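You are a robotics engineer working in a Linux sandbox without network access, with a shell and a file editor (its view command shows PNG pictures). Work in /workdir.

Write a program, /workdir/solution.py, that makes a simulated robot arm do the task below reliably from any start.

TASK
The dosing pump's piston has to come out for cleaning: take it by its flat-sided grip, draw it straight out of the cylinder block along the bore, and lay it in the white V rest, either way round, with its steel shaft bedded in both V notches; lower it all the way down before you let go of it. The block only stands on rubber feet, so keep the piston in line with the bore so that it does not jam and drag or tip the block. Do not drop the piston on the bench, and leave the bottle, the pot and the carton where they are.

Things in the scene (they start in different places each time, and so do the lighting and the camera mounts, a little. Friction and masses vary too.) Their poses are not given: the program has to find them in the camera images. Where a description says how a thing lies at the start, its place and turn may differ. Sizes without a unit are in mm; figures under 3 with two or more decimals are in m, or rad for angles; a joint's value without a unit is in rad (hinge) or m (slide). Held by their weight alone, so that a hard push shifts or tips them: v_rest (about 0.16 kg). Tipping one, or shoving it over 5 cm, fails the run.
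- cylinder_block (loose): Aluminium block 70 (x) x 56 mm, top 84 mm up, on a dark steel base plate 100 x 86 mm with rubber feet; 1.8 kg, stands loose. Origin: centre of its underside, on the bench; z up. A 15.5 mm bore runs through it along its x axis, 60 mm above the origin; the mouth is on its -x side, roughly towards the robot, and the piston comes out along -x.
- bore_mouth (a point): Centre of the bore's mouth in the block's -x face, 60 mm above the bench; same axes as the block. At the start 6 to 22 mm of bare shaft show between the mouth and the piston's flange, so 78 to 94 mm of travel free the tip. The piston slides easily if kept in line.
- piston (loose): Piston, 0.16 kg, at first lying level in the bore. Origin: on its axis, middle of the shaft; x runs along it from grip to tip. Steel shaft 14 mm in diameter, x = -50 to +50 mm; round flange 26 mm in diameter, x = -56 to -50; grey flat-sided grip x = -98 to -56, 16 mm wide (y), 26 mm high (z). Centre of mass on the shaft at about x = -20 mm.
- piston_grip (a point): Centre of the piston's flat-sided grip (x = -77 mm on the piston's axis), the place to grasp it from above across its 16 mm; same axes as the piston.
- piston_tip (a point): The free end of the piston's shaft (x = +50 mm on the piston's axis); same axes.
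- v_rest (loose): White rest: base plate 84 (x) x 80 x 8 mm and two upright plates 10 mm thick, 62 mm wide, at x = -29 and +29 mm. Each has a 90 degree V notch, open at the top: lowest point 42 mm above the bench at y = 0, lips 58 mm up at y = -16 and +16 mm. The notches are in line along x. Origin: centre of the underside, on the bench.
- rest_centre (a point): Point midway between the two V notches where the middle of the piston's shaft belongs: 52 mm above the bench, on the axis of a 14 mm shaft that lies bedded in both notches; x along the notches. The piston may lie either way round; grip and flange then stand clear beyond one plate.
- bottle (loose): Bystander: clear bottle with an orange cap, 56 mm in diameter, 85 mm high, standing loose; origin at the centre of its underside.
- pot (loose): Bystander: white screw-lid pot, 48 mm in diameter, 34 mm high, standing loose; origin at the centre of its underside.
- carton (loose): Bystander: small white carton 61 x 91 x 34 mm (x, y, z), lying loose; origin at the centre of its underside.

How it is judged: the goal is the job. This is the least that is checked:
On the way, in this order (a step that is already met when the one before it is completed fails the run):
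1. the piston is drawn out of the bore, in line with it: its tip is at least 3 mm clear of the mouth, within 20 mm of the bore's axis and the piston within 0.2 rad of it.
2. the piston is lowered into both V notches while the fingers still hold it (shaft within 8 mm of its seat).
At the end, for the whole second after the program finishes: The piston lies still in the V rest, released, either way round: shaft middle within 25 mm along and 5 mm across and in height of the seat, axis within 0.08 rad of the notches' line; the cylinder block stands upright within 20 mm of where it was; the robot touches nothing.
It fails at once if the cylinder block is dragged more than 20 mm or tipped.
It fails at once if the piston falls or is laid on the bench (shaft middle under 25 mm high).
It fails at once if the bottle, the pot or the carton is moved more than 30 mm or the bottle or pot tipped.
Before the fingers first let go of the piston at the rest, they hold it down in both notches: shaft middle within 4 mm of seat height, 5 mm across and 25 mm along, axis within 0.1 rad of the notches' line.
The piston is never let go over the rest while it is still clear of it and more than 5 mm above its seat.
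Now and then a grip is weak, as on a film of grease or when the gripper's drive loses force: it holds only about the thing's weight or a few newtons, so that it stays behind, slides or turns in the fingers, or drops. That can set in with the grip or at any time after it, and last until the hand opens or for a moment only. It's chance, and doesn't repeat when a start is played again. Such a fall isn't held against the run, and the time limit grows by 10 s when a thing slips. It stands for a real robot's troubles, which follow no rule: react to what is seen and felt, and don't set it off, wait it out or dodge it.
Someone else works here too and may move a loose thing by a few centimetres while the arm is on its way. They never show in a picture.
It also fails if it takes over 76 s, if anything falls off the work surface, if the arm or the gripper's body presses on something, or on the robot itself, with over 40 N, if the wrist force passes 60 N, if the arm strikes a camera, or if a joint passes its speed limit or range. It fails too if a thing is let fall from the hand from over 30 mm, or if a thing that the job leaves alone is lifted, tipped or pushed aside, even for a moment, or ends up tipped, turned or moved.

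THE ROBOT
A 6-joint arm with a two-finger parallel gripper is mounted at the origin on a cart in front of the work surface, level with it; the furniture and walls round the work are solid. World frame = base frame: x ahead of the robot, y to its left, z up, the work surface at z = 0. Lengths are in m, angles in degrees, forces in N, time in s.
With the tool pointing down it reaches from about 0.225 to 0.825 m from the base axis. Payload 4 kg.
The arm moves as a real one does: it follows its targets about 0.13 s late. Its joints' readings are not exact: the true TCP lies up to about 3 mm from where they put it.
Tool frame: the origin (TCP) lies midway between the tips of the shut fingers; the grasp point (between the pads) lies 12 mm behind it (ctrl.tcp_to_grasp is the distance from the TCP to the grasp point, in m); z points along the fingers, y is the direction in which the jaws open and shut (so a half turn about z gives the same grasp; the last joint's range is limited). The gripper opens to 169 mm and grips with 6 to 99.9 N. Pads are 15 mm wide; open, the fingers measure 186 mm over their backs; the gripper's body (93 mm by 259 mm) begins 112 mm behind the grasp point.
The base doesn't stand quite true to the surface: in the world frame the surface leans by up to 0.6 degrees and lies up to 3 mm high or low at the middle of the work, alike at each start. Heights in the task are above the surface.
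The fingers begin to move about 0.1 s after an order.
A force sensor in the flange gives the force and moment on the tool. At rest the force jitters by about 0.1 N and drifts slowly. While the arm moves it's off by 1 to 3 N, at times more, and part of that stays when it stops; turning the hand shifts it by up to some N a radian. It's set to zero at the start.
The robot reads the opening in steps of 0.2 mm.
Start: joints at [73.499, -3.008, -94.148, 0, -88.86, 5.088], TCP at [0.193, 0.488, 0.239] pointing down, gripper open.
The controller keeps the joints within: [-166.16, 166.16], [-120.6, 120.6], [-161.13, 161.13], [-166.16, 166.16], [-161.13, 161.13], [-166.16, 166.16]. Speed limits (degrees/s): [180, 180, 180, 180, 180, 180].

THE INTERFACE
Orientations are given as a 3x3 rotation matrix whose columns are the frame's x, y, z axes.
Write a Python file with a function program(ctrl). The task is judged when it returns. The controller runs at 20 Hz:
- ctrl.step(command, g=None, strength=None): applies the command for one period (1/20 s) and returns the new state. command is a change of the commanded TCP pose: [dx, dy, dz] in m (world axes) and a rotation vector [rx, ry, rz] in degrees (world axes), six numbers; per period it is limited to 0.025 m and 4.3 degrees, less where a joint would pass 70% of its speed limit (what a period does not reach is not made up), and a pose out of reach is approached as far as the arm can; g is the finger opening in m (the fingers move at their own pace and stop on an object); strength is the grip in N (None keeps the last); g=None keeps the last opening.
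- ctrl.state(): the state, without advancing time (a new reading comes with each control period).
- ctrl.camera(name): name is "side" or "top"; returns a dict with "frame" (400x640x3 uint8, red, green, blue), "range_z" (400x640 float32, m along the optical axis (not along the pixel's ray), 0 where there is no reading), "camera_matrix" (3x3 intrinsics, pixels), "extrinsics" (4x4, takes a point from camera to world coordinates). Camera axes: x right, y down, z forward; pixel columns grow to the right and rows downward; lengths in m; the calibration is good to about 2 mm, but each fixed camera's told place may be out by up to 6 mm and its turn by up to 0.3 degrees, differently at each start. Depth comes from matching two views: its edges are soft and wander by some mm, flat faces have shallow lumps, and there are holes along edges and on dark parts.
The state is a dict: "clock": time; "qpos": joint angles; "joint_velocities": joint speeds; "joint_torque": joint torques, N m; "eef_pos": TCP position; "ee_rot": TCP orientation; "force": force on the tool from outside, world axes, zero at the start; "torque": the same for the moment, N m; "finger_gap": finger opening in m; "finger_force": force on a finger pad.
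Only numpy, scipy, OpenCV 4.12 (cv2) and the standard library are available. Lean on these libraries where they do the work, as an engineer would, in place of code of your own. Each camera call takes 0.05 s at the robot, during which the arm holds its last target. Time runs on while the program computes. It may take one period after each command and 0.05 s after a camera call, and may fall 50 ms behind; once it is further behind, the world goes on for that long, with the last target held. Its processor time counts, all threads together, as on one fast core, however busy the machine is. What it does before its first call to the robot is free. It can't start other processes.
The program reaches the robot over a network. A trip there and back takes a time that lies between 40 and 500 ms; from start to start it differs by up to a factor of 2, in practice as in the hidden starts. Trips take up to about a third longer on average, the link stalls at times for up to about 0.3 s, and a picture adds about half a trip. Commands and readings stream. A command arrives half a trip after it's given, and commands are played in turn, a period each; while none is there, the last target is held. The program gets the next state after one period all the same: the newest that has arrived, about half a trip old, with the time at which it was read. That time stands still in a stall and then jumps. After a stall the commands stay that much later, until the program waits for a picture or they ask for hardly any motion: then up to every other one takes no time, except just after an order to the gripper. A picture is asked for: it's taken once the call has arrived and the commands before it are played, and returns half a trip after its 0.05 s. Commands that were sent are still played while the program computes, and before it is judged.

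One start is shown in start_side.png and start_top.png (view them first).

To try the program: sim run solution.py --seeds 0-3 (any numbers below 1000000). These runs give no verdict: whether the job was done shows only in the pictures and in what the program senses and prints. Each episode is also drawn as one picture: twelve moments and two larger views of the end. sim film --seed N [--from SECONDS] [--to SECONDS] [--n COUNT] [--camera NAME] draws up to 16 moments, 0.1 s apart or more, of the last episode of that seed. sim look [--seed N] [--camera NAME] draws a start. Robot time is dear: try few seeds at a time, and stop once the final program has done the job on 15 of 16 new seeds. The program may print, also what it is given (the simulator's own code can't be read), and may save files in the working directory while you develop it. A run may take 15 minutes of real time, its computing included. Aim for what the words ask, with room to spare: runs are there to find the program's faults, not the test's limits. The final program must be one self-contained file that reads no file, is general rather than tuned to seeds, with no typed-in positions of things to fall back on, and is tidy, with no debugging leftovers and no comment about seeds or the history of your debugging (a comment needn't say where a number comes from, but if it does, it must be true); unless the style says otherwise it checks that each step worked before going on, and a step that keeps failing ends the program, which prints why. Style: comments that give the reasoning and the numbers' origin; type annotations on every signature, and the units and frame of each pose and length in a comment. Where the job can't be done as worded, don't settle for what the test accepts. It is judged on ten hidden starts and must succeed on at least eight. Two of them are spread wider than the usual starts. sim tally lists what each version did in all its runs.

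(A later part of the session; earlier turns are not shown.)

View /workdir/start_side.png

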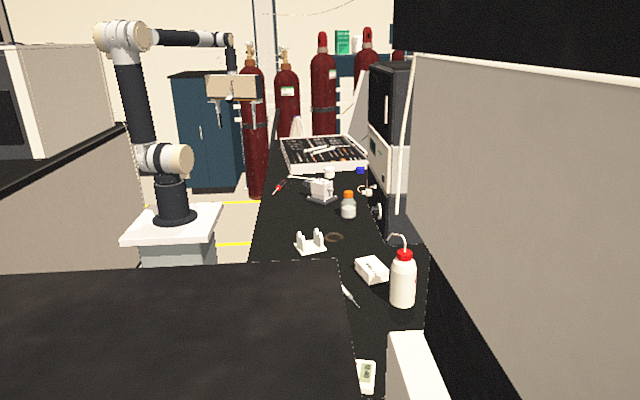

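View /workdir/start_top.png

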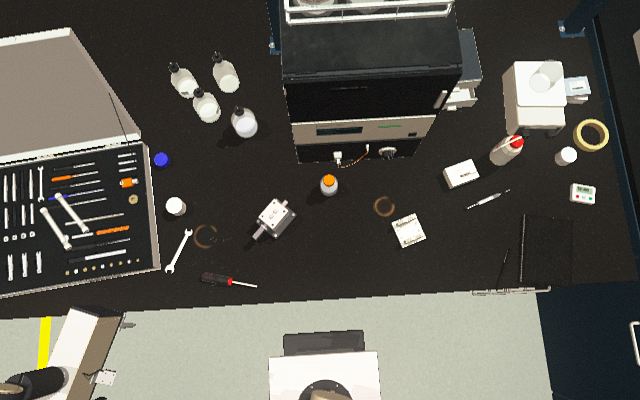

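```bash
cd /workdir && cat -n solution.py | sed -n 1,560p
```

```bash
cd /workdir && cat -n solution.py | sed -n 560,830p
```

```bash
cd /workdir && cat -n solution.py | sed -n 830,1200p; cat mkdev.py lg.py sheet.py
```

```text
     1	"""Draw the dosing pump's piston out of its block and lay it in the V rest.
     2	
     3	The top camera is calibrated against the hand, then finds block and rest: roughly from
     4	depth, finely from their outlines. The side camera sees under the hand, so it checks that
     5	nothing has been moved and how the piston sits in the fingers. Whenever the piston touches
     6	something, the hand gives way to the force it feels.
     7	
     8	Conventions: lengths in m, angles in rad, forces in N, unless a comment says otherwise.
     9	A pose is a 4x4 matrix from a thing's own frame to the world (= base) frame. The hand's
    10	frame has its origin at the grasp point, z up the fingers and y across the jaws, so that
    11	it is parallel to the frame of a piston held from above.
    12	"""
    13	from __future__ import annotations
    14	
    15	from typing import Any, Callable, Optional, Sequence
    16	
    17	import cv2
    18	import numpy as np
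    19	from scipy.ndimage import convolve1d, map_coordinates
    20	from scipy.optimize import least_squares
    21	from scipy.spatial.transform import Rotation
    22	
    23	Array = np.ndarray
    24	Solids = list[Array]  # convex bodies, each given by its corners (n x 3, m)
    25	
    26	PERIOD = 0.05  # s, the controller's
    27	
    28	# From the task's description (m).
    29	BORE_HEIGHT = 0.060  # above the bench
    30	BORE_PLAY = 0.0015  # 15.5 mm bore less 14 mm shaft
    31	BLOCK_LENGTH = 0.070
    32	SHAFT_LENGTH = 0.100
    33	GRIP_X = -0.077  # centre of the grip, piston frame
    34	GRIP_TO_TIP = 0.127
    35	NOTCH = (0.034, 0.042)  # (x, z) of the far notch's lowest point at its outer face, rest frame
    36	SHAFT_RADIUS = 0.007
    37	
    38	# Measured on this robot (m): the hand's white top face, in top pictures at nine poses, and
    39	# the force sensor, from moment over force with a side load on the fingers. Both are
    40	# heights above the grasp point.
    41	HAND_TOP = 0.2305
    42	SENSOR_HEIGHT = 0.24
    43	
    44	OPENING = 0.042  # m; 13 mm to spare either side of the grip, yet slim beside bystanders
    45	FIRM = 60.0  # N; the piston's weight twists the pads with 0.09 N m, and 50 N held 0.3 N m
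    46	EASED = 12.0  # N; carries the piston, but lets a light push turn it between the pads
    47	LEAST = 6.0  # N; the gripper's lower limit
    48	CARRY_HEIGHT = 0.085  # m, axis above bench: the 26 mm flange clears the rest's lips by 14 mm
    49	
    50	
    51	class Setback(Exception):
    52	    """A step did not work; the job goes on from a fresh look at the bench."""
    53	
    54	
    55	class GiveUp(Exception):
    56	    """Going on is pointless or unsafe."""
    57	
    58	
    59	# ---------------------------------------------------------------------------- geometry
    60	
    61	def pose(x: float = 0, y: float = 0, z: float = 0, yaw: float = 0, pitch: float = 0,
    62	         roll: float = 0) -> Array:
    63	    """Pose from a shift (m) and turns (rad); positive pitch lowers the x axis."""
    64	    matrix = np.eye(4)
    65	    matrix[:3, :3] = Rotation.from_euler("ZYX", [yaw, pitch, roll]).as_matrix()
    66	    matrix[:3, 3] = x, y, z
    67	    return matrix
    68	
    69	
    70	def numbers(frame: Array) -> Array:
    71	    """The six arguments of pose() that give this pose."""
    72	    return np.r_[frame[:3, 3], Rotation.from_matrix(frame[:3, :3]).as_euler("ZYX")]
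    73	
    74	
    75	def wrap(angle: Any) -> Any:
    76	    """The same angle (rad) between -pi and pi."""
    77	    return (angle + np.pi) % (2 * np.pi) - np.pi
    78	
    79	
    80	def apply(frame: Array, points: Any) -> Array:
    81	    """Points (m) given in a frame, in that frame's parent."""
    82	    return np.asarray(points) @ frame[:3, :3].T + frame[:3, 3]
    83	
    84	
    85	def placed(frame: Array, solids: Solids) -> Solids:
    86	    """Solids given in a frame, in that frame's parent."""
    87	    return [apply(frame, solid) for solid in solids]
    88	
    89	
    90	def box(xs: Sequence[float], ys: Sequence[float], zs: Sequence[float]) -> Array:
    91	    """Corners (m) of a box, or of a flat face, from its limits in mm."""
    92	    return np.array([[x, y, z] for x in xs for y in ys for z in zs]) / 1000
    93	
    94	
    95	def rod(xs: Sequence[float], radius: float) -> Array:
    96	    """Corners (m) of a 16-sided cylinder along x, from its ends and radius in mm."""
    97	    turns = np.linspace(0, 2 * np.pi, 16, endpoint=False)
    98	    return np.array([[x, radius * np.cos(t), radius * np.sin(t)]
    99	                     for x in xs for t in turns]) / 1000
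   100	
   101	
   102	# The things in their own frames, after the description; the base plate's thickness and
   103	# the bevels on the rest's plates are judged from the pictures.
   104	BLOCK = [box((-35, 35), (-28, 28), (14, 84))]
   105	BLOCK_TOP = [box((-35, 35), (-28, 28), (84,))]
   106	BLOCK_BASE = [box((-50, 50), (-43, 43), (0, 14))]
   107	SHAFT = [rod((-50, 50), 7)]
   108	FLANGE = [rod((-56, -50), 13)]
   109	PISTON = SHAFT + FLANGE + [box((-98, -56), (-8, 8), (-13, 13))]
   110	ROLLED_PISTON = SHAFT + FLANGE + [rod((-98, -56), 10)]  # for when either side may be up
   111	GRIP_TOP = [box((-98, -56), (-8, 8), (13,))]
   112	REST = [box((-42, 42), (-40, 40), (0, 8))] + [
   113	    np.array([[x + face, side * y, z] for face in (-5, 5)
   114	              for y, z in ((0, 8), (0, 42), (16, 58), (23, 58), (31, 48), (31, 8))]) / 1000
   115	    for x in (-29, 29) for side in (-1, 1)]
   116	HAND_FACE = [box((-30.5, 30.5), (-124.5, 124.5), (1000 * HAND_TOP,))]  # hand frame
   117	
   118	
   119	def piston_in_bore(bare: float) -> Array:
   120	    """Piston's pose in the block's frame with this length (m) of shaft showing.
   121	
   122	    It lies on the floor of the bore; once its centre of mass is outside (30 mm showing)
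   123	    it tips about the mouth as far as the play allows.
   124	    """
   125	    sag = BORE_PLAY / max(SHAFT_LENGTH - bare, 0.015) if bare > 0.03 else 0.0
   126	    mouth = pose(x=-BLOCK_LENGTH / 2, z=BORE_HEIGHT - BORE_PLAY / 2, pitch=-sag)
   127	    return mouth @ pose(x=SHAFT_LENGTH / 2 - bare)
   128	
   129	
   130	# ---------------------------------------------------------------------------- vision
   131	
   132	def sample(image: Array, pixels: Array, order: int = 1) -> Array:
   133	    """Image values at (column, row) positions."""
   134	    return map_coordinates(image, [pixels[..., 1], pixels[..., 0]], order=order, mode="nearest")
   135	
   136	
   137	class View:
   138	    """One picture. `shift` (m, world) corrects the camera's told place."""
   139	
   140	    def __init__(self, shot: dict[str, Array], shift: Any = 0.0) -> None:
   141	        self.grey = shot["frame"].astype(np.float32).mean(axis=2)
   142	        self.range = shot["range_z"]
   143	        self.lens = shot["camera_matrix"]
   144	        self.axes = shot["extrinsics"][:3, :3]
   145	        self.place = shot["extrinsics"][:3, 3] + shift
   146	        # Depth edges wander, so a pixel counts as covered by anything within two pixels.
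   147	        self.nearest = cv2.erode(np.where(self.range > 0, self.range, np.float32(9)),
   148	                                 np.ones((5, 5), np.uint8))
   149	
   150	    def project(self, points: Array) -> Array:
   151	        """Pixels (column, row) of world points (m)."""
   152	        local = (points - self.place) @ self.axes
   153	        return (local @ self.lens.T)[..., :2] / local[..., 2:]
   154	
   155	    def depth(self, points: Array) -> Array:
   156	        """Distance (m) of world points along the optical axis."""
   157	        return (points - self.place) @ self.axes[:, 2]
   158	
   159	    def hidden(self, points: Array, by: float = 0.07, margin: int = 0) -> Array:
   160	        """Which world points have something over `by` (m) in front, or `margin` pixels off."""
   161	        nearest = cv2.erode(self.nearest, np.ones((2 * margin + 1, 2 * margin + 1), np.uint8))
   162	        return sample(nearest, self.project(points), 0) < self.depth(points) - by
   163	
   164	    def along(self, frame: Array, xs: Array) -> tuple[Array, Array, Array]:
   165	        """What shows at points on a frame's x axis (m), were a thin bar to lie there.
   166	
   167	        Returns the brightness, by how much that beats the ground 13 mm above and below,
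   168	        and whether the depth agrees to 40 mm.
   169	        """
   170	        points = apply(frame, [[[x, 0, z] for x in xs] for z in (0, -0.013, 0.013)])
   171	        pixels = self.project(points)
   172	        grey = sample(self.grey, pixels)
   173	        near = np.abs(sample(self.nearest, pixels[0], 0) - self.depth(points[0])) < 0.04
   174	        return grey[0], grey[0] - grey[1:].max(axis=0), near
   175	
   176	    def cloud(self) -> Array:
   177	        """All depth readings as world points (m)."""
   178	        rows, columns = np.nonzero(self.range > 0)
   179	        rays = np.c_[columns, rows, np.ones(len(rows))] @ np.linalg.inv(self.lens).T
   180	        return (rays * self.range[rows, columns, None]) @ self.axes.T + self.place
   181	
   182	    def mask(self, solids: Solids) -> Array:
   183	        """Image that is 1 on the solids (world) and a pixel round them, else 0."""
   184	        mask = np.zeros(self.grey.shape, np.uint8)
   185	        for solid in solids:
   186	            corners = np.round(self.project(solid)).astype(np.int32)
   187	            cv2.fillConvexPoly(mask, cv2.convexHull(corners), 1)
   188	        return cv2.dilate(mask, np.ones((3, 3), np.uint8))
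   189	
   190	    def shift_in(self, later: View, solids: Solids) -> Optional[Array]:
   191	        """By how many pixels the solids (world) have moved in a later view, if it shows them."""
   192	        mask = self.mask(solids)
   193	        left, top, width, height = cv2.boundingRect(mask)
   194	        patch = np.s_[top:top + height, left:left + width]
   195	        # Compare the fine detail of log brightness, which the arm's shadow changes least:
   196	        # wholly shaded, the block still scored 0.6 in its place and 0.13 a pixel beside it.
   197	        logs = [np.log(view.grey + 20) for view in (self, later)]
   198	        was, now = (image - cv2.GaussianBlur(image, (0, 0), 2) for image in logs)
   199	        reach = 16  # pixels, about 6 cm
   200	        around = np.pad(now, reach)[top:top + height + 2 * reach, left:left + width + 2 * reach]
   201	        likeness = cv2.matchTemplate(around, was[patch], cv2.TM_CCORR_NORMED, mask=mask[patch])
   202	        _, best, _, at = cv2.minMaxLoc(np.nan_to_num(likeness, posinf=0))
   203	        return np.array(at) - reach if best > 0.35 else None
   204	
   205	    def outline(self, solids: Solids) -> tuple[Array, Array]:
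   206	        """Points a pixel apart on the silhouette of solids (world), and outward normals.
   207	
   208	        Each point is a row of weights on the solids' corners, so it follows the solids.
   209	        """
   210	        corners = [self.project(solid).astype(np.float32) for solid in solids]
   211	        hulls = [cv2.convexHull(pixels, returnPoints=False)[:, 0] for pixels in corners]
   212	        first = np.cumsum([0] + [len(solid) for solid in solids])
   213	        weights, normals = [], []
   214	        for k, (pixels, hull) in enumerate(zip(corners, hulls)):
   215	            others = [corners[j][hulls[j]] for j in range(len(solids)) if j != k]
   216	            for a, b in zip(hull, np.roll(hull, -1)):
   217	                side = pixels[b] - pixels[a]
   218	                count = round(float(np.linalg.norm(side)))
   219	                for n in range(count):
   220	                    share = (n + 0.5) / count
   221	                    normal = np.array([side[1], -side[0]]) / np.linalg.norm(side)
   222	                    outside = (pixels[a] + share * side + 0.3 * normal).tolist()
   223	                    if all(cv2.pointPolygonTest(o, outside, False) < 0 for o in others):
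   224	                        row = np.zeros(first[-1])
   225	                        row[first[k] + a], row[first[k] + b] = 1 - share, share
   226	                        weights.append(row)
   227	                        normals.append(normal)
   228	        return np.array(weights), np.array(normals)
   229	
   230	    def fit(self, model: Callable[[Array], Solids], guess: Sequence[float],
   231	            reach: float = 4.0) -> tuple[Array, float]:
   232	        """Fit a bright model's outline to the picture, from up to `reach` pixels away.
   233	
   234	        `model` turns parameters (m or rad) into solids (world). Returns the parameters and
   235	        the share of the whole outline that lies on an edge in the picture.
   236	        """
   237	        values = np.array(guess, float)
   238	        for span in (reach, 2.0, 1.5):
   239	            weights, normals = self.outline(model(values))
   240	            points = weights @ np.vstack(model(values))
   241	            start = self.project(points)
   242	            # Along each normal, the edge is the centre of the steepest fall in brightness
   243	            # over 1.5 pixels; 25 grey levels are about ten times the picture's noise.
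   244	            steps = np.arange(-span - 0.75, span + 0.76, 0.25)
   245	            profile = sample(self.grey, start[:, None] + steps[:, None] * normals[:, None])
   246	            fall, at = profile[:, :-6] - profile[:, 6:], steps[3:-3]
   247	            peak = np.clip(fall - 0.6 * fall.max(axis=1, keepdims=True), 0, None)
   248	            peak = peak * (np.abs(at - at[fall.argmax(axis=1), None]) <= 1) + 1e-9
   249	            edge = peak @ at / peak.sum(axis=1)
   250	            usable = (fall.max(axis=1) > 25) & ~self.hidden(points)
   251	            slope = np.transpose([
   252	                np.sum((self.project(weights @ np.vstack(model(values + nudge))) - start)
   253	                       * normals, axis=1) / 1e-4 for nudge in 1e-4 * np.eye(len(values))])
   254	            # Reweighted least squares with a shrinking outlier scale (pixels); the slight
   255	            # damping holds a parameter still if the picture says nothing about it.
   256	            change = np.zeros(len(values))
   257	            for scale in np.geomspace(span, 0.3, 10):
   258	                trust = usable / (1 + ((slope @ change - edge) / scale) ** 2)
   259	                change = np.linalg.solve(slope.T * trust @ slope + 10 * np.eye(len(values)),
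   260	                                         slope.T * trust @ edge)
   261	            values = values + change
   262	        return values, float(np.mean(usable & (np.abs(slope @ change - edge) < 0.8)))
   263	
   264	
   265	class Bench:
   266	    """The work surface: its plane and a map of how high things stand on it."""
   267	
   268	    CELL = 0.004  # m, a little more than a pixel of the top camera
< truncated lines 269-300 >
...axis=1) & (height < 0.12)
   301	        keep[keep] = ~view.hidden(cloud[keep], 0.11, 2)  # blurred edges of tall things
   302	        fresh = np.zeros(self.SHAPE, np.float32)
   303	        np.maximum.at(fresh, tuple(cells[keep].T), height[keep])
   304	        fresh = cv2.morphologyEx(fresh, cv2.MORPH_CLOSE, np.ones((3, 3), np.uint8))  # fill holes
   305	        self.heights = np.where(view.hidden(self.ground, 0.12, 2), self.heights, fresh)
   306	
   307	    def lookup(self, grid: Array, points: Array) -> Array:
   308	        """A map's values under world points (m)."""
   309	        return sample(grid, ((points[..., :2] - self.CORNER) / self.CELL)[..., ::-1])
   310	
   311	    def along(self, frame: Array, xs: Array) -> Array:
   312	        """Heights (m) on the map under points on a frame's x axis (m)."""
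   313	        return self.lookup(self.heights, apply(frame, np.outer(xs, [1, 0, 0])))
   314	
   315	    def search(self, grid: Array, solids: Solids, yaws: Array) -> tuple[Array, float]:
   316	        """World (x, y, yaw) at which a height map is most like the solids (own frame).
   317	
   318	        Also returns the misfit: 0 for a perfect match, 1 for bare bench.
   319	        """
   320	        half = int(max(np.hypot(s[:, 0], s[:, 1]).max() for s in solids) / self.CELL) + 3
   321	        found = []
   322	        for yaw in yaws:
   323	            shape = np.zeros((2 * half + 1, 2 * half + 1), np.float32)
   324	            for solid in sorted(placed(pose(yaw=yaw), solids), key=lambda s: s[:, 2].max()):
   325	                corners = np.round(16 * (solid[:, 1::-1] / self.CELL + half)).astype(np.int32)
   326	                cv2.fillConvexPoly(shape, cv2.convexHull(corners), solid[:, 2].max(), shift=4)
   327	            mask = cv2.dilate(np.sign(shape), np.ones((3, 3), np.uint8))
   328	            shape = cv2.GaussianBlur(shape, (0, 0), 1.2)  # as soft as the camera's depth
   329	            misfit = cv2.matchTemplate(grid, shape, cv2.TM_SQDIFF, mask=mask)
   330	            least, _, (column, row), _ = cv2.minMaxLoc(misfit)
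   331	            found.append((least / np.sum(mask * shape ** 2),
   332	                          *self.ground[row + half, column + half, :2], yaw))
   333	        best = min(found)
   334	        return np.array(best[1:]), float(best[0])
   335	
   336	
   337	# ---------------------------------------------------------------------------- the arm
   338	
   339	class Arm:
   340	    """Moves the hand's frame and reads what it feels."""
   341	
   342	    def __init__(self, ctrl: Any) -> None:
   343	        self.ctrl = ctrl
   344	        self.tool = pose(z=-ctrl.tcp_to_grasp, roll=np.pi)  # TCP in the hand's frame
   345	        self.state = ctrl.state()
   346	        self.offset = np.zeros(3)  # m, world: where the top camera sees the hand, less as read
   347	        self.goal = self.hand()  # commanded pose of the hand
   348	        self.zero = np.zeros(6)  # force and moment (world) that count as no load
   349	        self.delays: list[float] = []  # s, how long each picture took
   350	        self.holding = False
   351	
   352	    def hand(self) -> Array:
   353	        """The hand's pose as last read."""
   354	        tcp = np.eye(4)
   355	        tcp[:3, :3], tcp[:3, 3] = self.state["ee_rot"], self.state["eef_pos"] + self.offset
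   356	        return tcp @ np.linalg.inv(self.tool)
   357	
   358	    def lag(self) -> float:
   359	        """Time (s) from a command to the reading that shows it.
   360	
   361	        A picture takes 1.5 trips; the arm and the period add about 0.2 s to one trip.
   362	        """
   363	        return float(np.median(self.delays)) / 1.5 + 0.2
   364	
   365	    def picture(self, camera: str) -> dict[str, Array]:
   366	        """Take a picture, timing the network by it."""
   367	        before = self.ctrl.state()["clock"]
   368	        shot = self.ctrl.camera(camera)
   369	        self.state = self.ctrl.state()
   370	        self.delays.append(self.state["clock"] - before)
   371	        return shot
   372	
   373	    def step(self, goal: Array, opening: Optional[float] = None,
   374	             strength: Optional[float] = None) -> None:
   375	        """Command a hand pose, and perhaps the fingers (m, N), for one period."""
   376	        old, new = self.goal @ self.tool, goal @ self.tool
   377	        turn = Rotation.from_matrix(new[:3, :3] @ old[:3, :3].T).as_rotvec(degrees=True)
   378	        self.state = self.ctrl.step(np.r_[new[:3, 3] - old[:3, 3], turn], opening, strength)
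   379	        self.goal = goal
   380	        if self.holding and self.state["finger_gap"] < 0.011:  # thinner than any part of it
   381	            self.holding = False
   382	            raise Setback("the piston has slipped out of the fingers")
   383	
   384	    def wait(self, seconds: float) -> None:
   385	        """Hold still."""
   386	        for _ in range(round(seconds / PERIOD)):
   387	            self.step(self.goal)
   388	
   389	    def settle(self) -> None:
   390	        """Hold still until the readings have caught up with the commands."""
   391	        for _ in range(round((self.lag() + 0.6) / PERIOD)):
   392	            self.step(self.goal)
   393	            if np.linalg.norm(self.hand()[:3, 3] - self.goal[:3, 3]) < 0.0004:
   394	                return
   395	
   396	    def route(self, stops: Sequence[Array], speed: float) -> list[Array]:
   397	        """Hand poses a period apart through the stops, at up to `speed` (m/s)."""
   398	        knots = np.array([numbers(stop) for stop in (self.goal, *stops)])
   399	        bearing = np.arctan2(knots[:, 1], knots[:, 0])
   400	        knots[:, 3] = bearing + wrap(knots[:, 3] - bearing)  # the way the last joint can turn
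   401	        legs = np.diff(knots, axis=0)
   402	        # Turning is paced so that a point 0.2 m out keeps to the same speed.
   403	        lengths = np.maximum(np.linalg.norm(legs[:, :3], axis=1),
   404	                             0.2 * np.linalg.norm(legs[:, 3:], axis=1))
   405	        times = np.r_[0, np.cumsum(lengths)] / speed
   406	        window = np.hanning(15)  # spreads starts, corners and stops over 0.7 s
   407	        ticks = np.arange(-6 * PERIOD, times[-1] + 7 * PERIOD, PERIOD)
   408	        path = np.transpose([np.interp(ticks, times, column) for column in knots.T])
   409	        return [pose(*p) for p in convolve1d(path, window / window.sum(), axis=0, mode="nearest")]
   410	
   411	    def move(self, stops: Sequence[Array], speed: float) -> None:
   412	        """Move through free space."""
   413	        for goal in self.route(stops, speed):
   414	            self.step(goal)
   415	
   416	    def tare(self) -> None:
   417	        """Take the present load as zero: the sensor's offset changes with every move."""
   418	        self.settle()
   419	        readings = []
   420	        for _ in range(6):
   421	            self.step(self.goal)
   422	            readings.append(np.r_[self.state["force"], self.state["torque"]])
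   423	        self.zero = np.mean(readings, axis=0)
   424	
   425	    def load(self) -> Array:
   426	        """Force (N, hand axes) on fingers and piston since the last tare.
   427	
   428	        The sideways part comes from the moment, which is several times quieter.
   429	        """
   430	        axes = self.goal[:3, :3]
   431	        force = (self.state["force"] - self.zero[:3]) @ axes
   432	        moment = (self.state["torque"] - self.zero[3:]) @ axes
   433	        return np.array([force[0], moment[0] / SENSOR_HEIGHT, force[2]])
   434	
   435	    def give(self, force: float, low: float = -0.4, high: float = 0.4) -> float:
   436	        """How far (m) to give way this period to a force (N) outside the band low..high.
   437	
   438	        The arm yields about 1 mm to 5 N; moving that much per lag keeps the loop stable.
   439	        """
   440	        excess = np.clip(force - np.clip(force, low, high), -6, 6)
   441	        return float(excess * 0.0002 * PERIOD / self.lag())
   442	
   443	
   444	# ---------------------------------------------------------------------------- the job
   445	
   446	class Job:
   447	    """The steps of the job, and what has been learnt about the scene."""
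   448	
   449	    def __init__(self, ctrl: Any) -> None:
   450	        self.arm = Arm(ctrl)
   451	        self.first = View(self.arm.picture("top"))  # the arm covers nothing yet
   452	        self.bench = Bench(self.first)
   453	        self.side_shift = np.zeros(3)  # m, world: makes the side camera agree with the top one
   454	        self.block = self.search_block()  # world x, y (m) and yaw
   455	        self.rest = np.zeros(3)  # likewise; its x axis points away from the robot
   456	        self.bare = 0.0  # m of shaft showing between mouth and flange
   457	        self.held = pose(x=-GRIP_X)  # piston in the hand's frame
   458	        self.alarm: Optional[Array] = None  # self.block when it last seemed to have moved
   459	        self.handled = False  # the piston has been gripped, so it may now be anywhere
   460	        self.drawn = False  # it has left the bore
   461	        self.laid = False  # it was bedded in the notches when last let go
   462	
   463	    def say(self, text: str) -> None:
   464	        """Report progress."""
   465	        print(f"{self.arm.state['clock']:5.1f} s  {text}")
   466	
   467	    # ------------------------------------------------------------------ seeing
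   468	
   469	    def look(self) -> View:
   470	        """A side view, once the arm has come to rest."""
   471	        self.arm.wait(0.3)
   472	        return View(self.arm.picture("side"), self.side_shift)
   473	
   474	    def calibrate_arm(self, top: View) -> bool:
   475	        """Make the arm's readings agree with where a top view shows the hand.
   476	
   477	        Camera and joints together may be 15 mm out, and by several mm more at one end of
   478	        the bench than at the other, so this is done both at the block and at the rest.
   479	        """
   480	        arm = self.arm
   481	        hand = arm.hand()
   482	        # The wrist stands out to the left, so it is the face's right end that shows.
   483	        local = apply(np.linalg.inv(hand), top.cloud()) - [0, -0.09, HAND_TOP]
   484	        patch = local[np.all(np.abs(local) < [0.02, 0.02, 0.025], axis=1)]
   485	        if len(patch) < 50:
   486	            return False
   487	        rise = float(np.median(patch[:, 2]))
   488	        slide, match = top.fit(lambda p: placed(pose(*p, rise) @ hand, HAND_FACE), [0, 0], 7)
   489	        self.say(f"hand seen {np.round(1000 * np.r_[slide, rise], 1)} mm off (match {match:.2f})")
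   490	        if match < 0.25 or np.linalg.norm(slide) > 0.018:
   491	            return False
   492	        arm.offset = arm.offset + [*slide, rise]
   493	        # Also take the goal from the reading: at the start the two differ by some mm.
   494	        arm.goal = arm.hand()
   495	        return True
   496	
   497	    def survey(self) -> tuple[View, View]:
   498	        """Take a side and a top view; renew map, rest and both calibrations from them.
   499	
   500	        In this order, whatever is moved after the top view differs from the side view too.
   501	        """
   502	        side = self.look()
   503	        self.arm.wait(0.2)
   504	        top = View(self.arm.picture("top"))
   505	        self.bench.update(top)
   506	        if not self.calibrate_arm(top):
   507	            raise Setback("the top camera does not show the hand where it should be")
   508	        self.find_rest(top)
   509	        solids, across = placed(self.bench.frame(*self.rest), REST), side.axes[:, :2]
   510	        slide, match = side.fit(lambda p: placed(pose(*(across @ p)), solids), [0, 0], 5)
   511	        if match > 0.5:  # else the told place will do for the coarser checks
   512	            self.side_shift = self.side_shift - across @ slide
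   513	            side.place = side.place - across @ slide
   514	        return side, top
   515	
   516	    def search_block(self) -> Array:
   517	        """The block's rough world (x, y, yaw); the piston shows which end has the mouth."""
   518	        solids = BLOCK + BLOCK_BASE + placed(piston_in_bore(0.014), PISTON)
   519	        spot, misfit = self.bench.search(self.bench.heights, solids, np.radians(range(-84, 85, 12)))
   520	        if misfit > 0.45:
   521	            raise GiveUp("cannot find the cylinder block")
   522	        return spot
   523	
   524	    def find_in_block(self, top: View) -> Optional[Array]:
   525	        """Measure the block in a top view; returns the piston's pose if it is in the bore."""
   526	        def face(p: Array) -> Solids:
   527	            return placed(self.bench.frame(*p), BLOCK_TOP)
   528	
   529	        def with_grip(p: Array) -> Solids:
   530	            return placed(self.bench.frame(*p[:3]),
   531	                          BLOCK_TOP + placed(piston_in_bore(p[3]), GRIP_TOP))
   532	
   533	        spot, match = top.fit(face, self.block)
   534	        if match < 0.8:
   535	            spot, _ = top.fit(face, self.search_block())
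   536	        # Follow the piston's ridge on the map out from the mouth to the end of the grip,
   537	        # which is 48 mm behind the flange's face and looks 2 mm longer still.
   538	        out = np.arange(0.02, 0.15, 0.002)
   539	        ridge = self.bench.along(self.bench.frame(*spot), -out - BLOCK_LENGTH / 2)
   540	        end = out[np.argmax(np.cumsum(ridge - 0.032))]
   541	        if self.handled and end < 0.04:
   542	            return None
   543	        values, match = top.fit(with_grip, [*spot, end - 0.05], 3)
   544	        if match < 0.6 or not -0.002 < values[3] < 0.095:
   545	            raise Setback(f"no clear view of the piston in the block (match {match:.2f})")
   546	        self.block, self.bare = values[:3], float(values[3])
   547	        self.say(f"block at {np.round(1000 * values[:2])} mm, {np.degrees(values[2]):.1f} deg,"
   548	                 f" {1000 * self.bare:.0f} mm of shaft showing (match {match:.2f})")
   549	        return self.bench.frame(*self.block) @ piston_in_bore(self.bare)
   550	
   551	    def rest_model(self, spot: Array) -> Solids:
   552	        """The rest's solids (world) when it stands at world (x, y, yaw)."""
   553	        return placed(self.bench.frame(*spot), REST)
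   554	
   555	    def find_rest(self, top: View) -> None:
   556	        """Measure the rest in a top view, searching anew unless it is where it was."""
   557	        spot, match = top.fit(self.rest_model, self.rest) if self.rest.any() else (self.rest, 0.0)
   558	        if match < 0.85:
   559	            rough, _ = self.bench.search(self.bench.heights, REST, np.radians(range(-84, 90, 12)))
   560	            spot, match = max((spot, match), top.fit(self.rest_model, rough), key=lambda f: f[1])
```

```text
   560	            spot, match = max((spot, match), top.fit(self.rest_model, rough), key=lambda f: f[1])
   561	        if match < 0.65:  # the carton, taken for the rest, scores 0.5
   562	            raise Setback(f"no clear view of the V rest (match {match:.2f})")
   563	        self.rest = spot
   564	        self.say(f"rest at {np.round(1000 * spot[:2])} mm, {np.degrees(spot[2]):.1f} deg"
   565	                 f" (match {match:.2f})")
   566	
   567	    def follow_rest(self, before: View, was: Array, now: View) -> None:
   568	        """Keep track of the rest, surveyed at world (x, y, yaw) `was`, in side views.
   569	
   570	        With the hand near it the wrist hides it from the top camera.
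   571	        """
   572	        pixels = before.shift_in(now, self.rest_model(was))
   573	        if pixels is None:
   574	            raise Setback("lost sight of the rest")
   575	        if not pixels.any():
   576	            return
   577	        middle = apply(self.bench.frame(*was), [0, 0, 0.025])
   578	        target = before.project(middle) + pixels
   579	        moved = least_squares(lambda d: now.project(middle + [*d, 0]) - target, [0, 0]).x
   580	        spot, match = now.fit(self.rest_model, was + [*moved, 0], 2)
   581	        if match < 0.5:
   582	            raise Setback("the rest has been moved, and the side view of it is poor")
   583	        if np.linalg.norm(spot[:2] - self.rest[:2]) > 0.004:
   584	            self.rest = spot
   585	            self.say(f"the rest has been moved to {np.round(1000 * spot[:2])} mm,"
   586	                     f" {np.degrees(spot[2]):.1f} deg (match {match:.2f})")
   587	
   588	    def find_turn(self, side: View) -> bool:
   589	        """Check whether the piston has turned in the fingers; returns whether it shows at all.
   590	
   591	        The jaws leave it free only to turn about their axis and to slide in their plane.
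   592	        Shadows and things behind it can fake 2 degrees, so up to 3 are ignored.
   593	        """
   594	        hand = self.arm.hand()
   595	        xs = np.linspace(-0.035, 0.045, 20)  # m along the shaft
   596	        rest = side.mask(self.rest_model(self.rest))  # its plates look like a shaft too
   597	
   598	        def likeness(turn: float) -> float:
   599	            """How much a shaft turned so far (rad) shows: a bright line at the right depth."""
   600	            piston = hand @ pose(pitch=turn) @ self.held
   601	            grey, ridge, near = side.along(piston, xs)
   602	            clear = sample(rest, side.project(apply(piston, np.outer(xs, [1, 0, 0]))), 0) == 0
   603	            # The bench is about 70 grey levels, and the shaft in shadow about 160.
   604	            return float(np.mean(clear * near * (grey > 100) * (0.3 + np.clip(ridge / 40, 0, 1))))
   605	
   606	        def changed(p: Sequence[float]) -> Array:
   607	            """The hold after a turn (rad) about the grasp point and a shift (m) across."""
   608	            return pose(pitch=p[0]) @ self.held @ pose(z=p[1])
   609	
   610	        turns = np.radians(np.arange(-12, 171, 2)) - self.droop()
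   611	        if likeness(0.0) > 0.2:  # it is still about there
   612	            turns = turns[np.abs(turns) < 0.35]
   613	        turn = max(turns, key=likeness)
   614	        if likeness(turn) < max(1.4 * likeness(0.0), 0.3):
   615	            turn = 0.0
   616	        if likeness(turn) < 0.15:
   617	            return False
   618	        change, match = side.fit(lambda p: placed(hand @ changed(p), SHAFT), [turn, 0], 3)
   619	        if match > 0.75 and abs(change[0]) > 0.05:
   620	            self.held = changed(change)
   621	        elif match <= 0.75 and abs(turn) > 0.1:
   622	            self.held = changed([turn, 0])
   623	        return True
   624	
   625	    def find_tip(self, side: View) -> None:
   626	        """Check whether the piston has slid lengthwise in the fingers, by over 5 mm."""
   627	        xs = np.arange(0.006, 0.090, 0.002)  # m, piston frame
   628	        grey, ridge, near = side.along(self.arm.hand() @ self.held, xs)
   629	        # The tip is where the bright line ends and even ground follows, 8 mm to either side;
   630	        # at a shadow's edge the line would go on.
   631	        fall = (grey[1:-7] - grey[7:-1]) * (near & (ridge > 25))[:-8] * (np.abs(ridge[8:]) < 15)
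   632	        if fall.max() > 40:
   633	            at = xs[4:-4]
   634	            peak = np.clip(fall - 0.7 * fall.max(), 0, None) * (abs(at - at[fall.argmax()]) < 0.007)
   635	            slid = np.average(at, weights=peak) - SHAFT_LENGTH / 2
   636	            if abs(slid) > 0.005:
   637	                self.held = self.held @ pose(x=slid)
   638	                self.say(f"the piston has slid {1000 * slid:.0f} mm in the fingers")
   639	
   640	    def find_in_rest(self, top: View) -> Optional[Array]:
   641	        """The piston's pose if a top view shows it lying in the rest."""
   642	        seat = self.seat()
   643	        # Blurred depth shows shaft and grip at well over half their height, or else the
   644	        # base plate and the bench.
   645	        shaft = np.median(self.bench.along(seat, np.linspace(-0.012, 0.012, 7)))
   646	        grip = np.median(self.bench.along(seat, np.linspace(-0.08, -0.06, 7)))
   647	        if shaft < 0.022 or grip < 0.04:
   648	            return None
   649	        slide, match = top.fit(lambda p: placed(seat @ pose(*p), GRIP_TOP), [0, 0], 6)
   650	        return seat @ pose(x=slide[0]) if match > 0.5 else seat
   651	
   652	    def find_fallen(self, top: View) -> Array:
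   653	        """The pose of the piston on the bench, from a top view."""
   654	        # Tools lie about that are as long and as low, but they were there from the start.
   655	        pixels = top.project(self.bench.ground + [0, 0, 0.012])
   656	        new = sample(top.grey, pixels) - sample(self.first.grey, pixels) > 30
   657	        new &= ~top.hidden(self.bench.ground)
   658	        grid = (new * np.clip(self.bench.heights + 0.004, 0.012, 0.028)).astype(np.float32)
   659	        # It rests on flange and tip, whose radii differ by 6 mm over 103 mm.
   660	        lying = pose(z=0.010, pitch=0.058)
   661	        spot, misfit = self.bench.search(grid, placed(lying, PISTON),
   662	                                         np.radians(range(-180, 180, 10)))
   663	        values, match = top.fit(lambda p: placed(self.bench.frame(*p) @ lying, ROLLED_PISTON), spot)
   664	        if misfit > 0.7 or match < 0.4:
   665	            raise Setback("cannot find the piston on the bench")
   666	        self.say(f"piston on the bench at {np.round(1000 * values[:2])} mm,"
   667	                 f" {np.degrees(values[2]):.0f} deg (match {match:.2f})")
   668	        # Pointing straight at the robot it is beyond the last joint's range; take it as if
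   669	        # it were just within, and the closing fingers will turn it on the bench.
   670	        grip = self.bench.frame(*values) @ lying @ pose(x=GRIP_X)
   671	        turn = wrap(values[2] - np.arctan2(grip[1, 3], grip[0, 3]))
   672	        return grip @ pose(yaw=np.clip(turn, -2.8, 2.8) - turn) @ pose(x=-GRIP_X)
   673	
   674	    def seat(self) -> Array:
   675	        """Pose of the piston bedded in the rest with its grip towards the robot."""
   676	        return self.bench.frame(*self.rest) @ pose(z=NOTCH[1] + SHAFT_RADIUS * np.sqrt(2))
   677	
   678	    # ------------------------------------------------------------------ taking hold
   679	
   680	    def stand_back(self, tries: int) -> None:
   681	        """Take the hand up and to where the top camera sees both it and the bench.
   682	
   683	        Each further try is 20 mm more to the left, for other shadows and backgrounds.
   684	        """
   685	        arm = self.arm
   686	        x, y, z, yaw = numbers(arm.goal)[:4]
   687	        high = 0.15 + (self.hang() if arm.holding else 0.0)
   688	        if z < high - 0.02:
   689	            arm.move([pose(x, y, high, yaw)], 0.15)
   690	        # The wrist hides least on the left. At first stop just short of hiding the block, to
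   691	        # calibrate near it. A piston that may have fallen needs the whole bench in view, and
   692	        # a held one should stay over the bench.
   693	        near = np.clip(self.block[0] - 0.21, 0.33, 0.44)  # m, world x
   694	        ahead = 0.34 if arm.holding else 0.27 if self.handled else near
   695	        arm.move([pose(ahead, np.clip(self.block[1], 0.2, 0.28) + 0.02 * tries, high)], 0.3)
   696	
   697	    def hover(self, piston: Array) -> None:
   698	        """Go over the grip of a piston at this pose, fingertips 15 mm above block and bottle."""
   699	        self.forget_piston(piston)
   700	        grip = piston @ pose(x=GRIP_X)
   701	        self.arm.move([pose(z=0.112 - float(self.bench.height(grip[:3, 3]))) @ grip], 0.25)
   702	
   703	    def check_block(self, before: View) -> None:
   704	        """Make sure that the block still stands where a side view showed it."""
   705	        if self.alarm is not None and np.linalg.norm(self.block[:2] - self.alarm[:2]) < 0.004:
   706	            return  # the top camera has shown the last alarm to be false
   707	        solids = placed(self.bench.frame(*self.block), BLOCK + BLOCK_BASE)
   708	        # One pixel is 4 mm across the line of sight and 10 mm along it.
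   709	        if not np.array_equal(before.shift_in(self.look(), solids), [0, 0]):
   710	            self.alarm = self.block
   711	            raise Setback("the block seems to have been moved")
   712	
   713	    def grasp(self, piston: Array) -> None:
   714	        """From above, close the fingers on a piston at this pose without shoving it."""
   715	        arm = self.arm
   716	        grip = piston @ pose(x=GRIP_X)
   717	        # The fingertips reach 12 mm below the grasp point; keep them 5 mm off the bench.
   718	        hand = grip @ pose(z=max(0.0, 0.017 - float(self.bench.height(grip[:3, 3]))))
   719	        arm.tare()
   720	        for goal in arm.route([hand], 0.07):
   721	            arm.step(goal)
   722	            if arm.load()[2] > 5:  # N; moving alone reads up to 3
   723	                raise Setback("the fingers met something on the way down")
   724	        opening = 0.034 if self.drawn else 0.028  # m; a fallen piston may lie 26 mm wide
   725	        arm.step(arm.goal, opening)
   726	        arm.tare()
   727	
   728	        # Close at 5 mm/s a side, pausing while one finger pushes, until both bear.
   729	        for _ in range(round(7 / PERIOD)):
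   730	            push = arm.load()[1]
   731	            if abs(push) < 2:
   732	                opening = max(opening - 0.01 * PERIOD, 0.0)
   733	            arm.step(arm.goal @ pose(y=2 * arm.give(push)), opening)
   734	            if (arm.state["finger_force"] > EASED / 2 and abs(push) < 2) or opening == 0:
   735	                break
   736	        # The joints have about 1 mm of play, which the closing fingers take up at no force.
   737	        # Make that the goal, or the arm would pull back against the bore once it moves.
   738	        played = apply(np.linalg.inv(arm.goal), arm.hand()[:3, 3])[1]
   739	        arm.step(arm.goal @ pose(y=played), 0.0, FIRM)
   740	        for _ in range(round((arm.lag() + 1.5) / PERIOD)):
   741	            arm.step(arm.goal @ pose(y=arm.give(arm.load()[1])))
   742	            if arm.state["finger_force"] > 0.8 * FIRM:
   743	                break
   744	        gap, squeeze = arm.state["finger_gap"], arm.state["finger_force"]
   745	        self.say(f"gripped: gap {1000 * gap:.1f} mm, {squeeze:.0f} N,"
   746	                 f" {1000 * apply(np.linalg.inv(hand), arm.hand()[:3, 3])[1]:+.1f} mm aside")
   747	        if not 0.014 < gap < (0.032 if self.drawn else 0.018) or squeeze < FIRM / 2:
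   748	            raise Setback("the fingers have no proper hold of the grip")
   749	        self.held = np.linalg.inv(hand) @ piston
   750	        arm.holding = self.handled = True
   751	
   752	    def let_go(self) -> None:
   753	        """Open the fingers and see that they have."""
   754	        arm = self.arm
   755	        arm.holding = False
   756	        arm.step(arm.goal, OPENING, EASED)
   757	        for _ in range(round(3 / PERIOD)):
   758	            arm.step(arm.goal)
   759	            if abs(arm.state["finger_gap"] - OPENING) < 0.004:
   760	                return
   761	        raise GiveUp("the fingers do not open")
   762	
   763	    # ------------------------------------------------------------------ drawing out
   764	
   765	    def slide(self, length: float) -> bool:
   766	        """Move the piston along the bore (m; out is negative), keeping it in line by feel.
   767	
   768	        Returns whether it got there rather than jamming.
   769	        """
   770	        arm = self.arm
   771	        left, speed = abs(length), 0.0
   772	        for _ in range(round((left / 0.03 + 6) / PERIOD)):
   773	            force = arm.load()
   774	            # With a friction of 0.6 the 1.8 kg block would slide at 10 N. Slow down from 3 N
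   775	            # of drag or side load and ease back beyond 6 N, while the hand keeps giving way.
   776	            strain = max(-np.sign(length) * force[0], abs(force[1]), abs(force[2] + 0.8))
   777	            limit = min(0.035 * np.clip((6 - strain) / 3, -0.1, 1), np.sqrt(0.15 * left))
   778	            speed = min(speed + 0.1 * PERIOD, limit)
   779	            advance = min(speed * PERIOD, left)
   780	            left -= advance
   781	            # The hand may carry any share of the piston's 1.6 N, give or take 1 N of error.
   782	            arm.step(arm.goal @ pose(np.sign(length) * advance, arm.give(force[1]),
   783	                                     arm.give(force[2], -2.6, 0.8)))
   784	            if left <= 0:
   785	                return True
   786	        return False
   787	
   788	    def grip_bears(self) -> bool:
   789	        """Whether the grip will carry the piston, tried while the bore still backs it up.
   790	
   791	        Raised a little, a firmly held shaft meets the roof of the bore; in a weak grip it
   792	        only turns between the pads, its tip stays down and the hand feels about 1 N.
   793	        """
   794	        arm = self.arm
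   795	        arm.settle()
   796	        start, base = arm.goal, arm.hand()[2, 3]
   797	        recent, rise, bears = [arm.load()[2]] * 3, 0.0, False
   798	        while not bears and rise < 0.009 and arm.hand()[2, 3] - base < 0.004:
   799	            rise += 0.001 * PERIOD / arm.lag()
   800	            arm.step(start @ pose(z=rise))
   801	            recent = recent[1:] + [arm.load()[2]]
   802	            bears = np.mean(recent) < -2.6
   803	        for left in np.linspace(rise, 0, 6):
   804	            arm.step(start @ pose(z=left))
   805	        return bool(bears)
   806	
   807	    def draw(self) -> None:
   808	        """Draw the held piston out along the bore."""
   809	        arm = self.arm
   810	        # Level it, should it sag, and lift it to the middle of the bore's play.
   811	        lies = piston_in_bore(self.bare)
   812	        in_line = pose(x=lies[0, 3], z=BORE_HEIGHT)
   813	        arm.move([arm.goal @ self.held @ np.linalg.inv(lies) @ in_line
   814	                  @ np.linalg.inv(self.held)], 0.01)
   815	        inside = min(0.022, SHAFT_LENGTH - self.bare)  # m left in the bore to try the grip
   816	        if not self.slide(self.bare + inside - SHAFT_LENGTH):
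   817	            raise Setback("the piston jams in the bore")
   818	        if not self.grip_bears():
   819	            # Back in far enough to lie safely. It can have stayed behind by 28 mm at most
   820	            # (half the grip and half a pad), so the flange does not reach the block.
   821	            self.slide(SHAFT_LENGTH - inside - 0.035)
   822	            arm.settle()
   823	            raise Setback("the grip is too weak to carry the piston")
   824	        # For the same reason go 30 mm past the mouth, if the bench is clear that far.
   825	        behind = arm.goal @ pose(x=-inside - 0.03)
   826	        free = self.tallest([behind], -0.021, 0.0) < 0.035
   827	        if not self.slide(-inside - (0.03 if free else 0.012)):
   828	            raise GiveUp("the piston sticks at the mouth, too far out to let go of")
   829	        self.drawn = True
   830
```

```text
   830	
   831	    # ------------------------------------------------------------------ carrying
   832	
   833	    def tallest(self, hands: Sequence[Array], back: float, ahead: float) -> float:
   834	        """Height (m) of the tallest thing within 20 mm of a stretch of the hands' x axes."""
   835	        disc = cv2.getStructuringElement(cv2.MORPH_ELLIPSE, (11, 11))
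   836	        line = np.outer(np.linspace(back, ahead, 16), [1, 0, 0])
   837	        points = np.array([apply(hand, line) for hand in hands])
   838	        return float(self.bench.lookup(cv2.dilate(self.bench.heights, disc), points).max())
   839	
   840	    def forget_piston(self, piston: Array) -> None:
   841	        """Wipe the piston at this pose off the map, so that it is no obstacle to itself."""
   842	        local = apply(np.linalg.inv(piston), self.bench.ground)
   843	        end = 0.06 if self.drawn else self.bare - SHAFT_LENGTH / 2  # the tip, or the mouth
   844	        own = (np.abs(local[..., 1]) < 0.025) & (local[..., 0] > -0.115) & (local[..., 0] < end)
   845	        self.bench.heights[own] = 0
   846	
   847	    def droop(self) -> float:
   848	        """How far (rad) the held piston's tip is turned down from the hand's x axis."""
   849	        return float(np.arctan2(-self.held[2, 0], self.held[0, 0]))
   850	
   851	    def hang(self) -> float:
   852	        """How far (m) the held piston's tip hangs below the grasp point."""
   853	        return max(0.0, -float(apply(self.held, [SHAFT_LENGTH / 2, 0, 0])[2]))
   854	
   855	    def carry(self) -> None:
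   856	        """Bring the piston parallel to the rest, just short of it or just beside it.
   857	
   858	        The way leads low and on the robot's side of whatever stands between, so that a
   859	        piston that droops or falls meets only bare bench.
   860	        """
   861	        arm, bench = self.arm, self.bench
   862	        rest = bench.frame(*self.rest)
   863	        here, over = numbers(arm.goal), numbers(rest @ pose(x=GRIP_X))
   864	        xs, ys = bench.ground[..., 0], bench.ground[..., 1]
   865	        between = ((bench.heights > 0.04) & (np.hypot(xs - rest[0, 3], ys - rest[1, 3]) > 0.065)
   866	                   & (ys > min(here[1], over[1]) - 0.03) & (ys < max(here[1], over[1]) + 0.03))
   867	        # World x of the hand on the way; from 0.29 m the piston is still over the bench.
   868	        lane = max(xs[between].min(initial=1.0) - GRIP_TO_TIP - 0.03, 0.29)
   869	        short = np.clip((over[0] - lane) / np.cos(over[3]), 0, 0.11)  # 0.11 m clears the base
   870	        aside = 0.0 if short == 0.11 else np.copysign(0.075, here[1] - over[1])
   871	        there = numbers(rest @ pose(GRIP_X - short, aside))
   872	        flat = [bench.frame(x, spot[1], spot[3]) for x, spot in (
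   873	            (here[0], here), (min(here[0], lane), here), (min(there[0], lane), there),
   874	            (there[0], there))]
   875	        # Should something stand in that way after all, go over it.
   876	        onward = [rest @ pose(GRIP_X - short), rest @ pose(GRIP_X)]
   877	        tallest = self.tallest(arm.route(flat + onward, 0.3), -0.021, GRIP_TO_TIP - 0.02)
   878	        floor = tallest if tallest > 0.065 else -0.01  # the 58 mm rest is allowed for already
   879	        height = max(CARRY_HEIGHT, floor + 0.025 + self.hang())
   880	        stops = [frame @ pose(z=height) for frame in flat]
   881	        arm.move(stops[:1], 0.12)
   882	        arm.move(stops[1:], 0.18)
   883	
   884	    # ------------------------------------------------------------------ laying down
   885	
   886	    def on_arc(self, droop: float) -> Array:
   887	        """Hand pose at which a piston drooping this far (rad) lies in the far notch.
   888	
   889	        At no droop it is bedded in both. Coming down along this arc is all but vertical
   890	        for a level piston, and lets the notch turn a drooping one level again.
   891	        """
   892	        # The shaft's axis clears the notch's lowest point by r * sqrt(2) when it is level
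   893	        # and by r when it hangs straight down.
   894	        clear = SHAFT_RADIUS * np.sqrt(1 + np.cos(droop) ** 2)
   895	        rest = self.bench.frame(*self.rest)
   896	        piston = rest @ pose(NOTCH[0], 0, NOTCH[1], pitch=droop) @ pose(x=-NOTCH[0], z=clear)
   897	        # A slight tilt in the fingers is made up for by the hand, leaving the tip 0.01 rad
   898	        # low: the far notch then bears first, and the pads flex until the near one does.
   899	        tilt = self.droop()
   900	        hand = rest @ pose(pitch=0.01 - tilt if tilt < 0.1 else 0.0)
   901	        hand[:3, 3] = apply(piston, np.linalg.inv(self.held)[:3, 3])
   902	        return hand
   903	
   904	    def line_up(self, before: View, was: Array) -> float:
   905	        """Bring the piston over the rest, surveyed at `was` (x, y, yaw) in the view `before`.
   906	
   907	        Looks after every move, until a look calls for none. Returns the droop (rad) at which
   908	        the hand then stands on the arc.
   909	        """
   910	        arm = self.arm
   911	        start = 0.3  # puts the hand at the carrying height
   912	        for _ in range(7):
   913	            side = self.look()
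   914	            self.follow_rest(before, was, side)
   915	            if not self.find_turn(side):
   916	                raise Setback("the side camera does not show the piston in the fingers")
   917	            self.find_tip(side)
   918	            droop = self.droop()
   919	            if droop > 1.9:
   920	                raise GiveUp("the piston has swung round too far to be turned back on the rest")
   921	            off = apply(np.linalg.inv(self.on_arc(start)), arm.goal[:3, 3])
   922	            # Even if it has just drooped: up to `start` the shaft is in or over the notch.
   923	            if np.linalg.norm(off[:2]) < 0.004 and droop < start + 0.05:
   924	                if abs(off[2]) > 0.001:
   925	                    arm.move([self.on_arc(start)], 0.08)
   926	                return start
   927	            level = self.seat()[2, 3] + 0.03 + self.hang()  # for the tip to clear the lips
   928	            if droop > 0.1:
   929	                self.say(f"the piston droops by {np.degrees(droop):.0f} deg")
   930	                start = droop + 0.2
   931	                arm.step(arm.goal, None, EASED)  # so that the light rest can turn it back
   932	            if arm.goal[2, 3] < level - 0.008:
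   933	                # A tip on the bench trails back as it is lifted; keep it from the edge.
   934	                trails = self.bench.height(arm.goal[:3, 3]) - self.hang() < 0.02
   935	                arm.move([pose(z=level - arm.goal[2, 3]) @ arm.goal @ pose(0.04 * trails)], 0.08)
   936	                continue
   937	            # Sideways onto the notches' line first, then along it.
   938	            over = self.on_arc(start)
   939	            over = pose(z=max(level, arm.goal[2, 3], over[2, 3]) - over[2, 3]) @ over
   940	            arm.move([over @ pose(x=apply(np.linalg.inv(over), arm.goal[:3, 3])[0]), over], 0.14)
   941	        raise Setback("cannot line the piston up with the rest")
   942	
   943	    def lower(self, droop: float) -> bool:
   944	        """Come down the arc from this droop (rad); returns whether the shaft is bedded."""
   945	        arm = self.arm
   946	        arm.tare()
   947	        radius = NOTCH[0] - GRIP_X  # m, from the far notch to the grasp point
   948	        seat = self.on_arc(0.0)
   949	        aside = calm = press = above = 0.0
   950	        recent, drooping, strength = [0.0] * 3, self.droop() > 0.1, None
   951	        for _ in range(round(14 / PERIOD)):
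   952	            force = arm.load()
   953	            recent = recent[1:] + [force[2]]
   954	            press = float(np.mean(recent))
   955	            above = float(arm.hand()[2, 3] - seat[2, 3])
   956	            # Meeting the rest early means that the tip hangs low. Then ease the grip, so that
   957	            # the piston can turn until it lies in the near notch too, which takes about 2 N.
   958	            early = above > 0.003
   959	            wanted, order = 7.0 if early else 3.5, strength
   960	            if drooping:  # a steep shaft pushes the rest along unless it turns very easily
   961	                order = LEAST if droop > 0.15 else EASED
   962	            elif early and press > 2.2:
   963	                order = EASED
   964	            # Slow to 1 mm a lag for the last 3 mm, so that the force overshoots by 5 N at most.
   965	            speed = np.clip(2.0 * (droop * radius - 0.003), 0.001 / arm.lag(), 0.04)
   966	            speed *= np.clip((wanted + 1 - press) / 2, -1, 1)
   967	            # A weak grip cannot press: it would lever the tip out of the far notch instead.
   968	            # So go at most 2 mm too low once the rest bears the weight, else 7 mm.
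   969	            bottom = (above < -np.interp(press, [0.3, 1.4], [0.007, 0.002])
   970	                      or droop * radius < -0.009)
   971	            if not bottom:
   972	                droop -= speed * PERIOD / radius
   973	            aside += arm.give(force[1])
   974	            arm.step(self.on_arc(droop) @ pose(y=aside), None, None if order == strength else order)
   975	            strength = order
   976	            steady = (press > wanted - 0.7 or bottom) and abs(force[1]) < 1.5
   977	            calm = calm + PERIOD if steady else 0.0
   978	            if calm > arm.lag():
   979	                break
   980	        self.say(f"lowered: {press:.1f} N, {1000 * above:+.1f} mm from the expected height,"
   981	                 f" {1000 * aside:+.1f} mm aside")
   982	        # On the lips it would stop 13 mm high, and with no rest there it would feel nothing.
   983	        return calm > arm.lag() and above < 0.004 and press > 0.6
   984	
   985	    def lies_in_rest(self) -> bool:
   986	        """Whether a side view shows the released piston, grip and all, at seat height."""
   987	        _, _, near = self.look().along(self.seat(), np.linspace(-0.09, 0.03, 25))
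   988	        return bool(near.mean() > 0.85)  # the empty rest fills about half of that line
   989	
   990	    # ------------------------------------------------------------------ the whole
   991	
   992	    def attempt(self, tries: int) -> None:
   993	        """Survey the bench and do what is left of the job, after so many failed tries."""
   994	        arm = self.arm
   995	        self.stand_back(tries)
   996	        side, top = self.survey()
   997	        surveyed = self.rest
   998	        piston = None if self.drawn else self.find_in_block(top)
   999	        if piston is not None:
  1000	            self.hover(piston)
  1001	            self.check_block(side)
  1002	            self.grasp(piston)
  1003	            self.draw()
  1004	            self.find_turn(self.look())  # for the carrying height; line_up() insists on a view
  1005	            self.say(f"the piston is out, {abs(np.degrees(self.droop())):.0f} deg from level")
  1006	        elif not arm.holding:
  1007	            self.drawn = True
  1008	            piston = self.find_in_rest(top)
  1009	            if piston is not None and self.laid:
  1010	                return
  1011	            self.laid = False
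  1012	            piston = self.find_fallen(top) if piston is None else piston
  1013	            self.hover(piston)
  1014	            self.grasp(piston)
  1015	        self.carry()
  1016	        arm.settle()
  1017	        self.calibrate_arm(View(arm.picture("top")))  # failing that, the last one stands
  1018	        if not self.lower(self.line_up(side, surveyed)):
  1019	            arm.step(arm.goal, None, FIRM)
  1020	            raise Setback("the piston does not bed in the notches")
  1021	        self.let_go()
  1022	        self.laid = True
  1023	        arm.move([pose(z=0.07) @ arm.goal], 0.12)
  1024	        if not self.lies_in_rest():
  1025	            raise Setback("the side camera does not show the piston in the rest")
  1026	
  1027	    def run(self) -> None:
  1028	        """Try until the job is done, or has gone wrong too often."""
  1029	        self.arm.step(self.arm.goal, OPENING, EASED)
  1030	        for tries in range(5):
  1031	            try:
  1032	                self.attempt(tries)
  1033	                self.say("done: the piston lies in the rest")
  1034	                return
  1035	            except Setback as trouble:
  1036	                self.say(str(trouble))
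  1037	                if not (self.arm.holding and self.drawn):  # else only the fingers bear it
  1038	                    self.let_go()
  1039	        raise GiveUp("five attempts have failed")
  1040	
  1041	
  1042	def program(ctrl: Any) -> None:
  1043	    """Entry point."""
  1044	    try:
  1045	        Job(ctrl).run()
  1046	    except GiveUp as reason:
  1047	        print(f"stopped: {reason}")
"""Builds dev.py = solution.py + recorder (+ optional emulated fault)."""
import sys
fault=sys.argv[1] if len(sys.argv)>1 else ''
open('dev.py','w').write(open('solution.py').read()+'''
import pickle,sys,traceback
_program=program
class Rec:
    def __init__(s,c): s.c=c;s.log=[];s.pics=[];s.tcp_to_grasp=c.tcp_to_grasp;s.n={}
    def state(s): return s.c.state()
    def camera(s,n):
        r=s.c.camera(n);s.pics.append(dict(r,name=n,state=s.c.state()));return r
    def step(s,d,g=None,f=None):
        fr=sys._getframe(1);arm=fr.f_locals['self'];tags=[]
        while fr: tags.append(fr.f_code.co_name);fr=fr.f_back
        tags=[t for t in tags if t in vars(Job)];tag=tags[0];n=s.n[tag]=s.n.get(tag,0)+1
        %s
        if s.c.state()['clock']>74.5 and not hasattr(s,'saved'): s.saved=1;pickle.dump((s.log,s.pics),open('/workdir/data/late_%%d.pkl'%%(abs(s.pics[0]['extrinsics'][0,3])*1e6),'wb'))
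        st=s.c.step(d,g,f);s.log.append((tag,arm.goal.copy(),arm.zero.copy(),g,f,st));return st
def program(ctrl):
    r=Rec(ctrl)
    try: _program(r)
    except BaseException: print(traceback.format_exc()[-900:])
    name='/workdir/data/run_%%d_%%d.pkl'%%(abs(r.pics[0]['extrinsics'][0,3])*1e6,r.log[-1][5]['clock']*100)
    pickle.dump((r.log,r.pics),open(name,'wb'));print(name)
'''%(fault or 'pass'))
import pickle,sys,numpy as np
from solution import *
np.set_printoptions(precision=1,suppress=True,linewidth=200)
log,pics=pickle.load(open(sys.argv[1],'rb'));t0,t1=float(sys.argv[2]),float(sys.argv[3]);k=int(sys.argv[4]) if len(sys.argv)>4 else 4
ref=None
for i,(tag,goal,zero,g,f,s) in enumerate(log):
    if t0<=s['clock']<=t1 and i%k==0:
        if ref is None: ref=np.linalg.inv(goal)
        R=goal[:3,:3];h=s['eef_pos']-s['ee_rot'][:,2]*.0115
        print(tag,'%.2f'%s['clock'],apply(ref,goal[:3,3])*1e3,apply(ref,h)*1e3,(s['force']-zero[:3])@R,(s['torque']-zero[3:])@R*100,'%.1f %.1f'%(s['finger_gap']*1e3,s['finger_force']))
import pickle,sys,cv2,numpy as np
from solution import *
def crop(c,P,h,S):
    u=np.round(View(c,np.zeros(3)).project(np.array(P))).astype(int)
    im=cv2.copyMakeBorder(c['frame'][...,::-1],h,h,h,h,0)[u[1]:u[1]+2*h,u[0]:u[0]+2*h]
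    im=cv2.resize(im,(S,S),interpolation=cv2.INTER_CUBIC);cv2.putText(im,'%.1f'%c['state']['clock'],(5,20),0,.6,(0,255,255),2);return im
if __name__=='__main__':
    ims=[]
    for f in sys.argv[1:]:
        f,*t=f.split(':');pics=pickle.load(open(f,'rb'))[1]
        for c in pics:
            if not t or float(t[0])<=c['state']['clock']<=float(t[1]):
                p=c['state']['eef_pos']
                ims.append(crop(c,[.48,p[1]*.8,.05],75,390) if c['name']=='top' else crop(c,[max(p[0]+.07,.43),p[1],.06],45,390))
    while len(ims)%5: ims.append(ims[0]*0)
    cv2.imwrite('pics/a.png',np.vstack([np.hstack(ims[i:i+5]) for i in range(0,len(ims),5)]))
```

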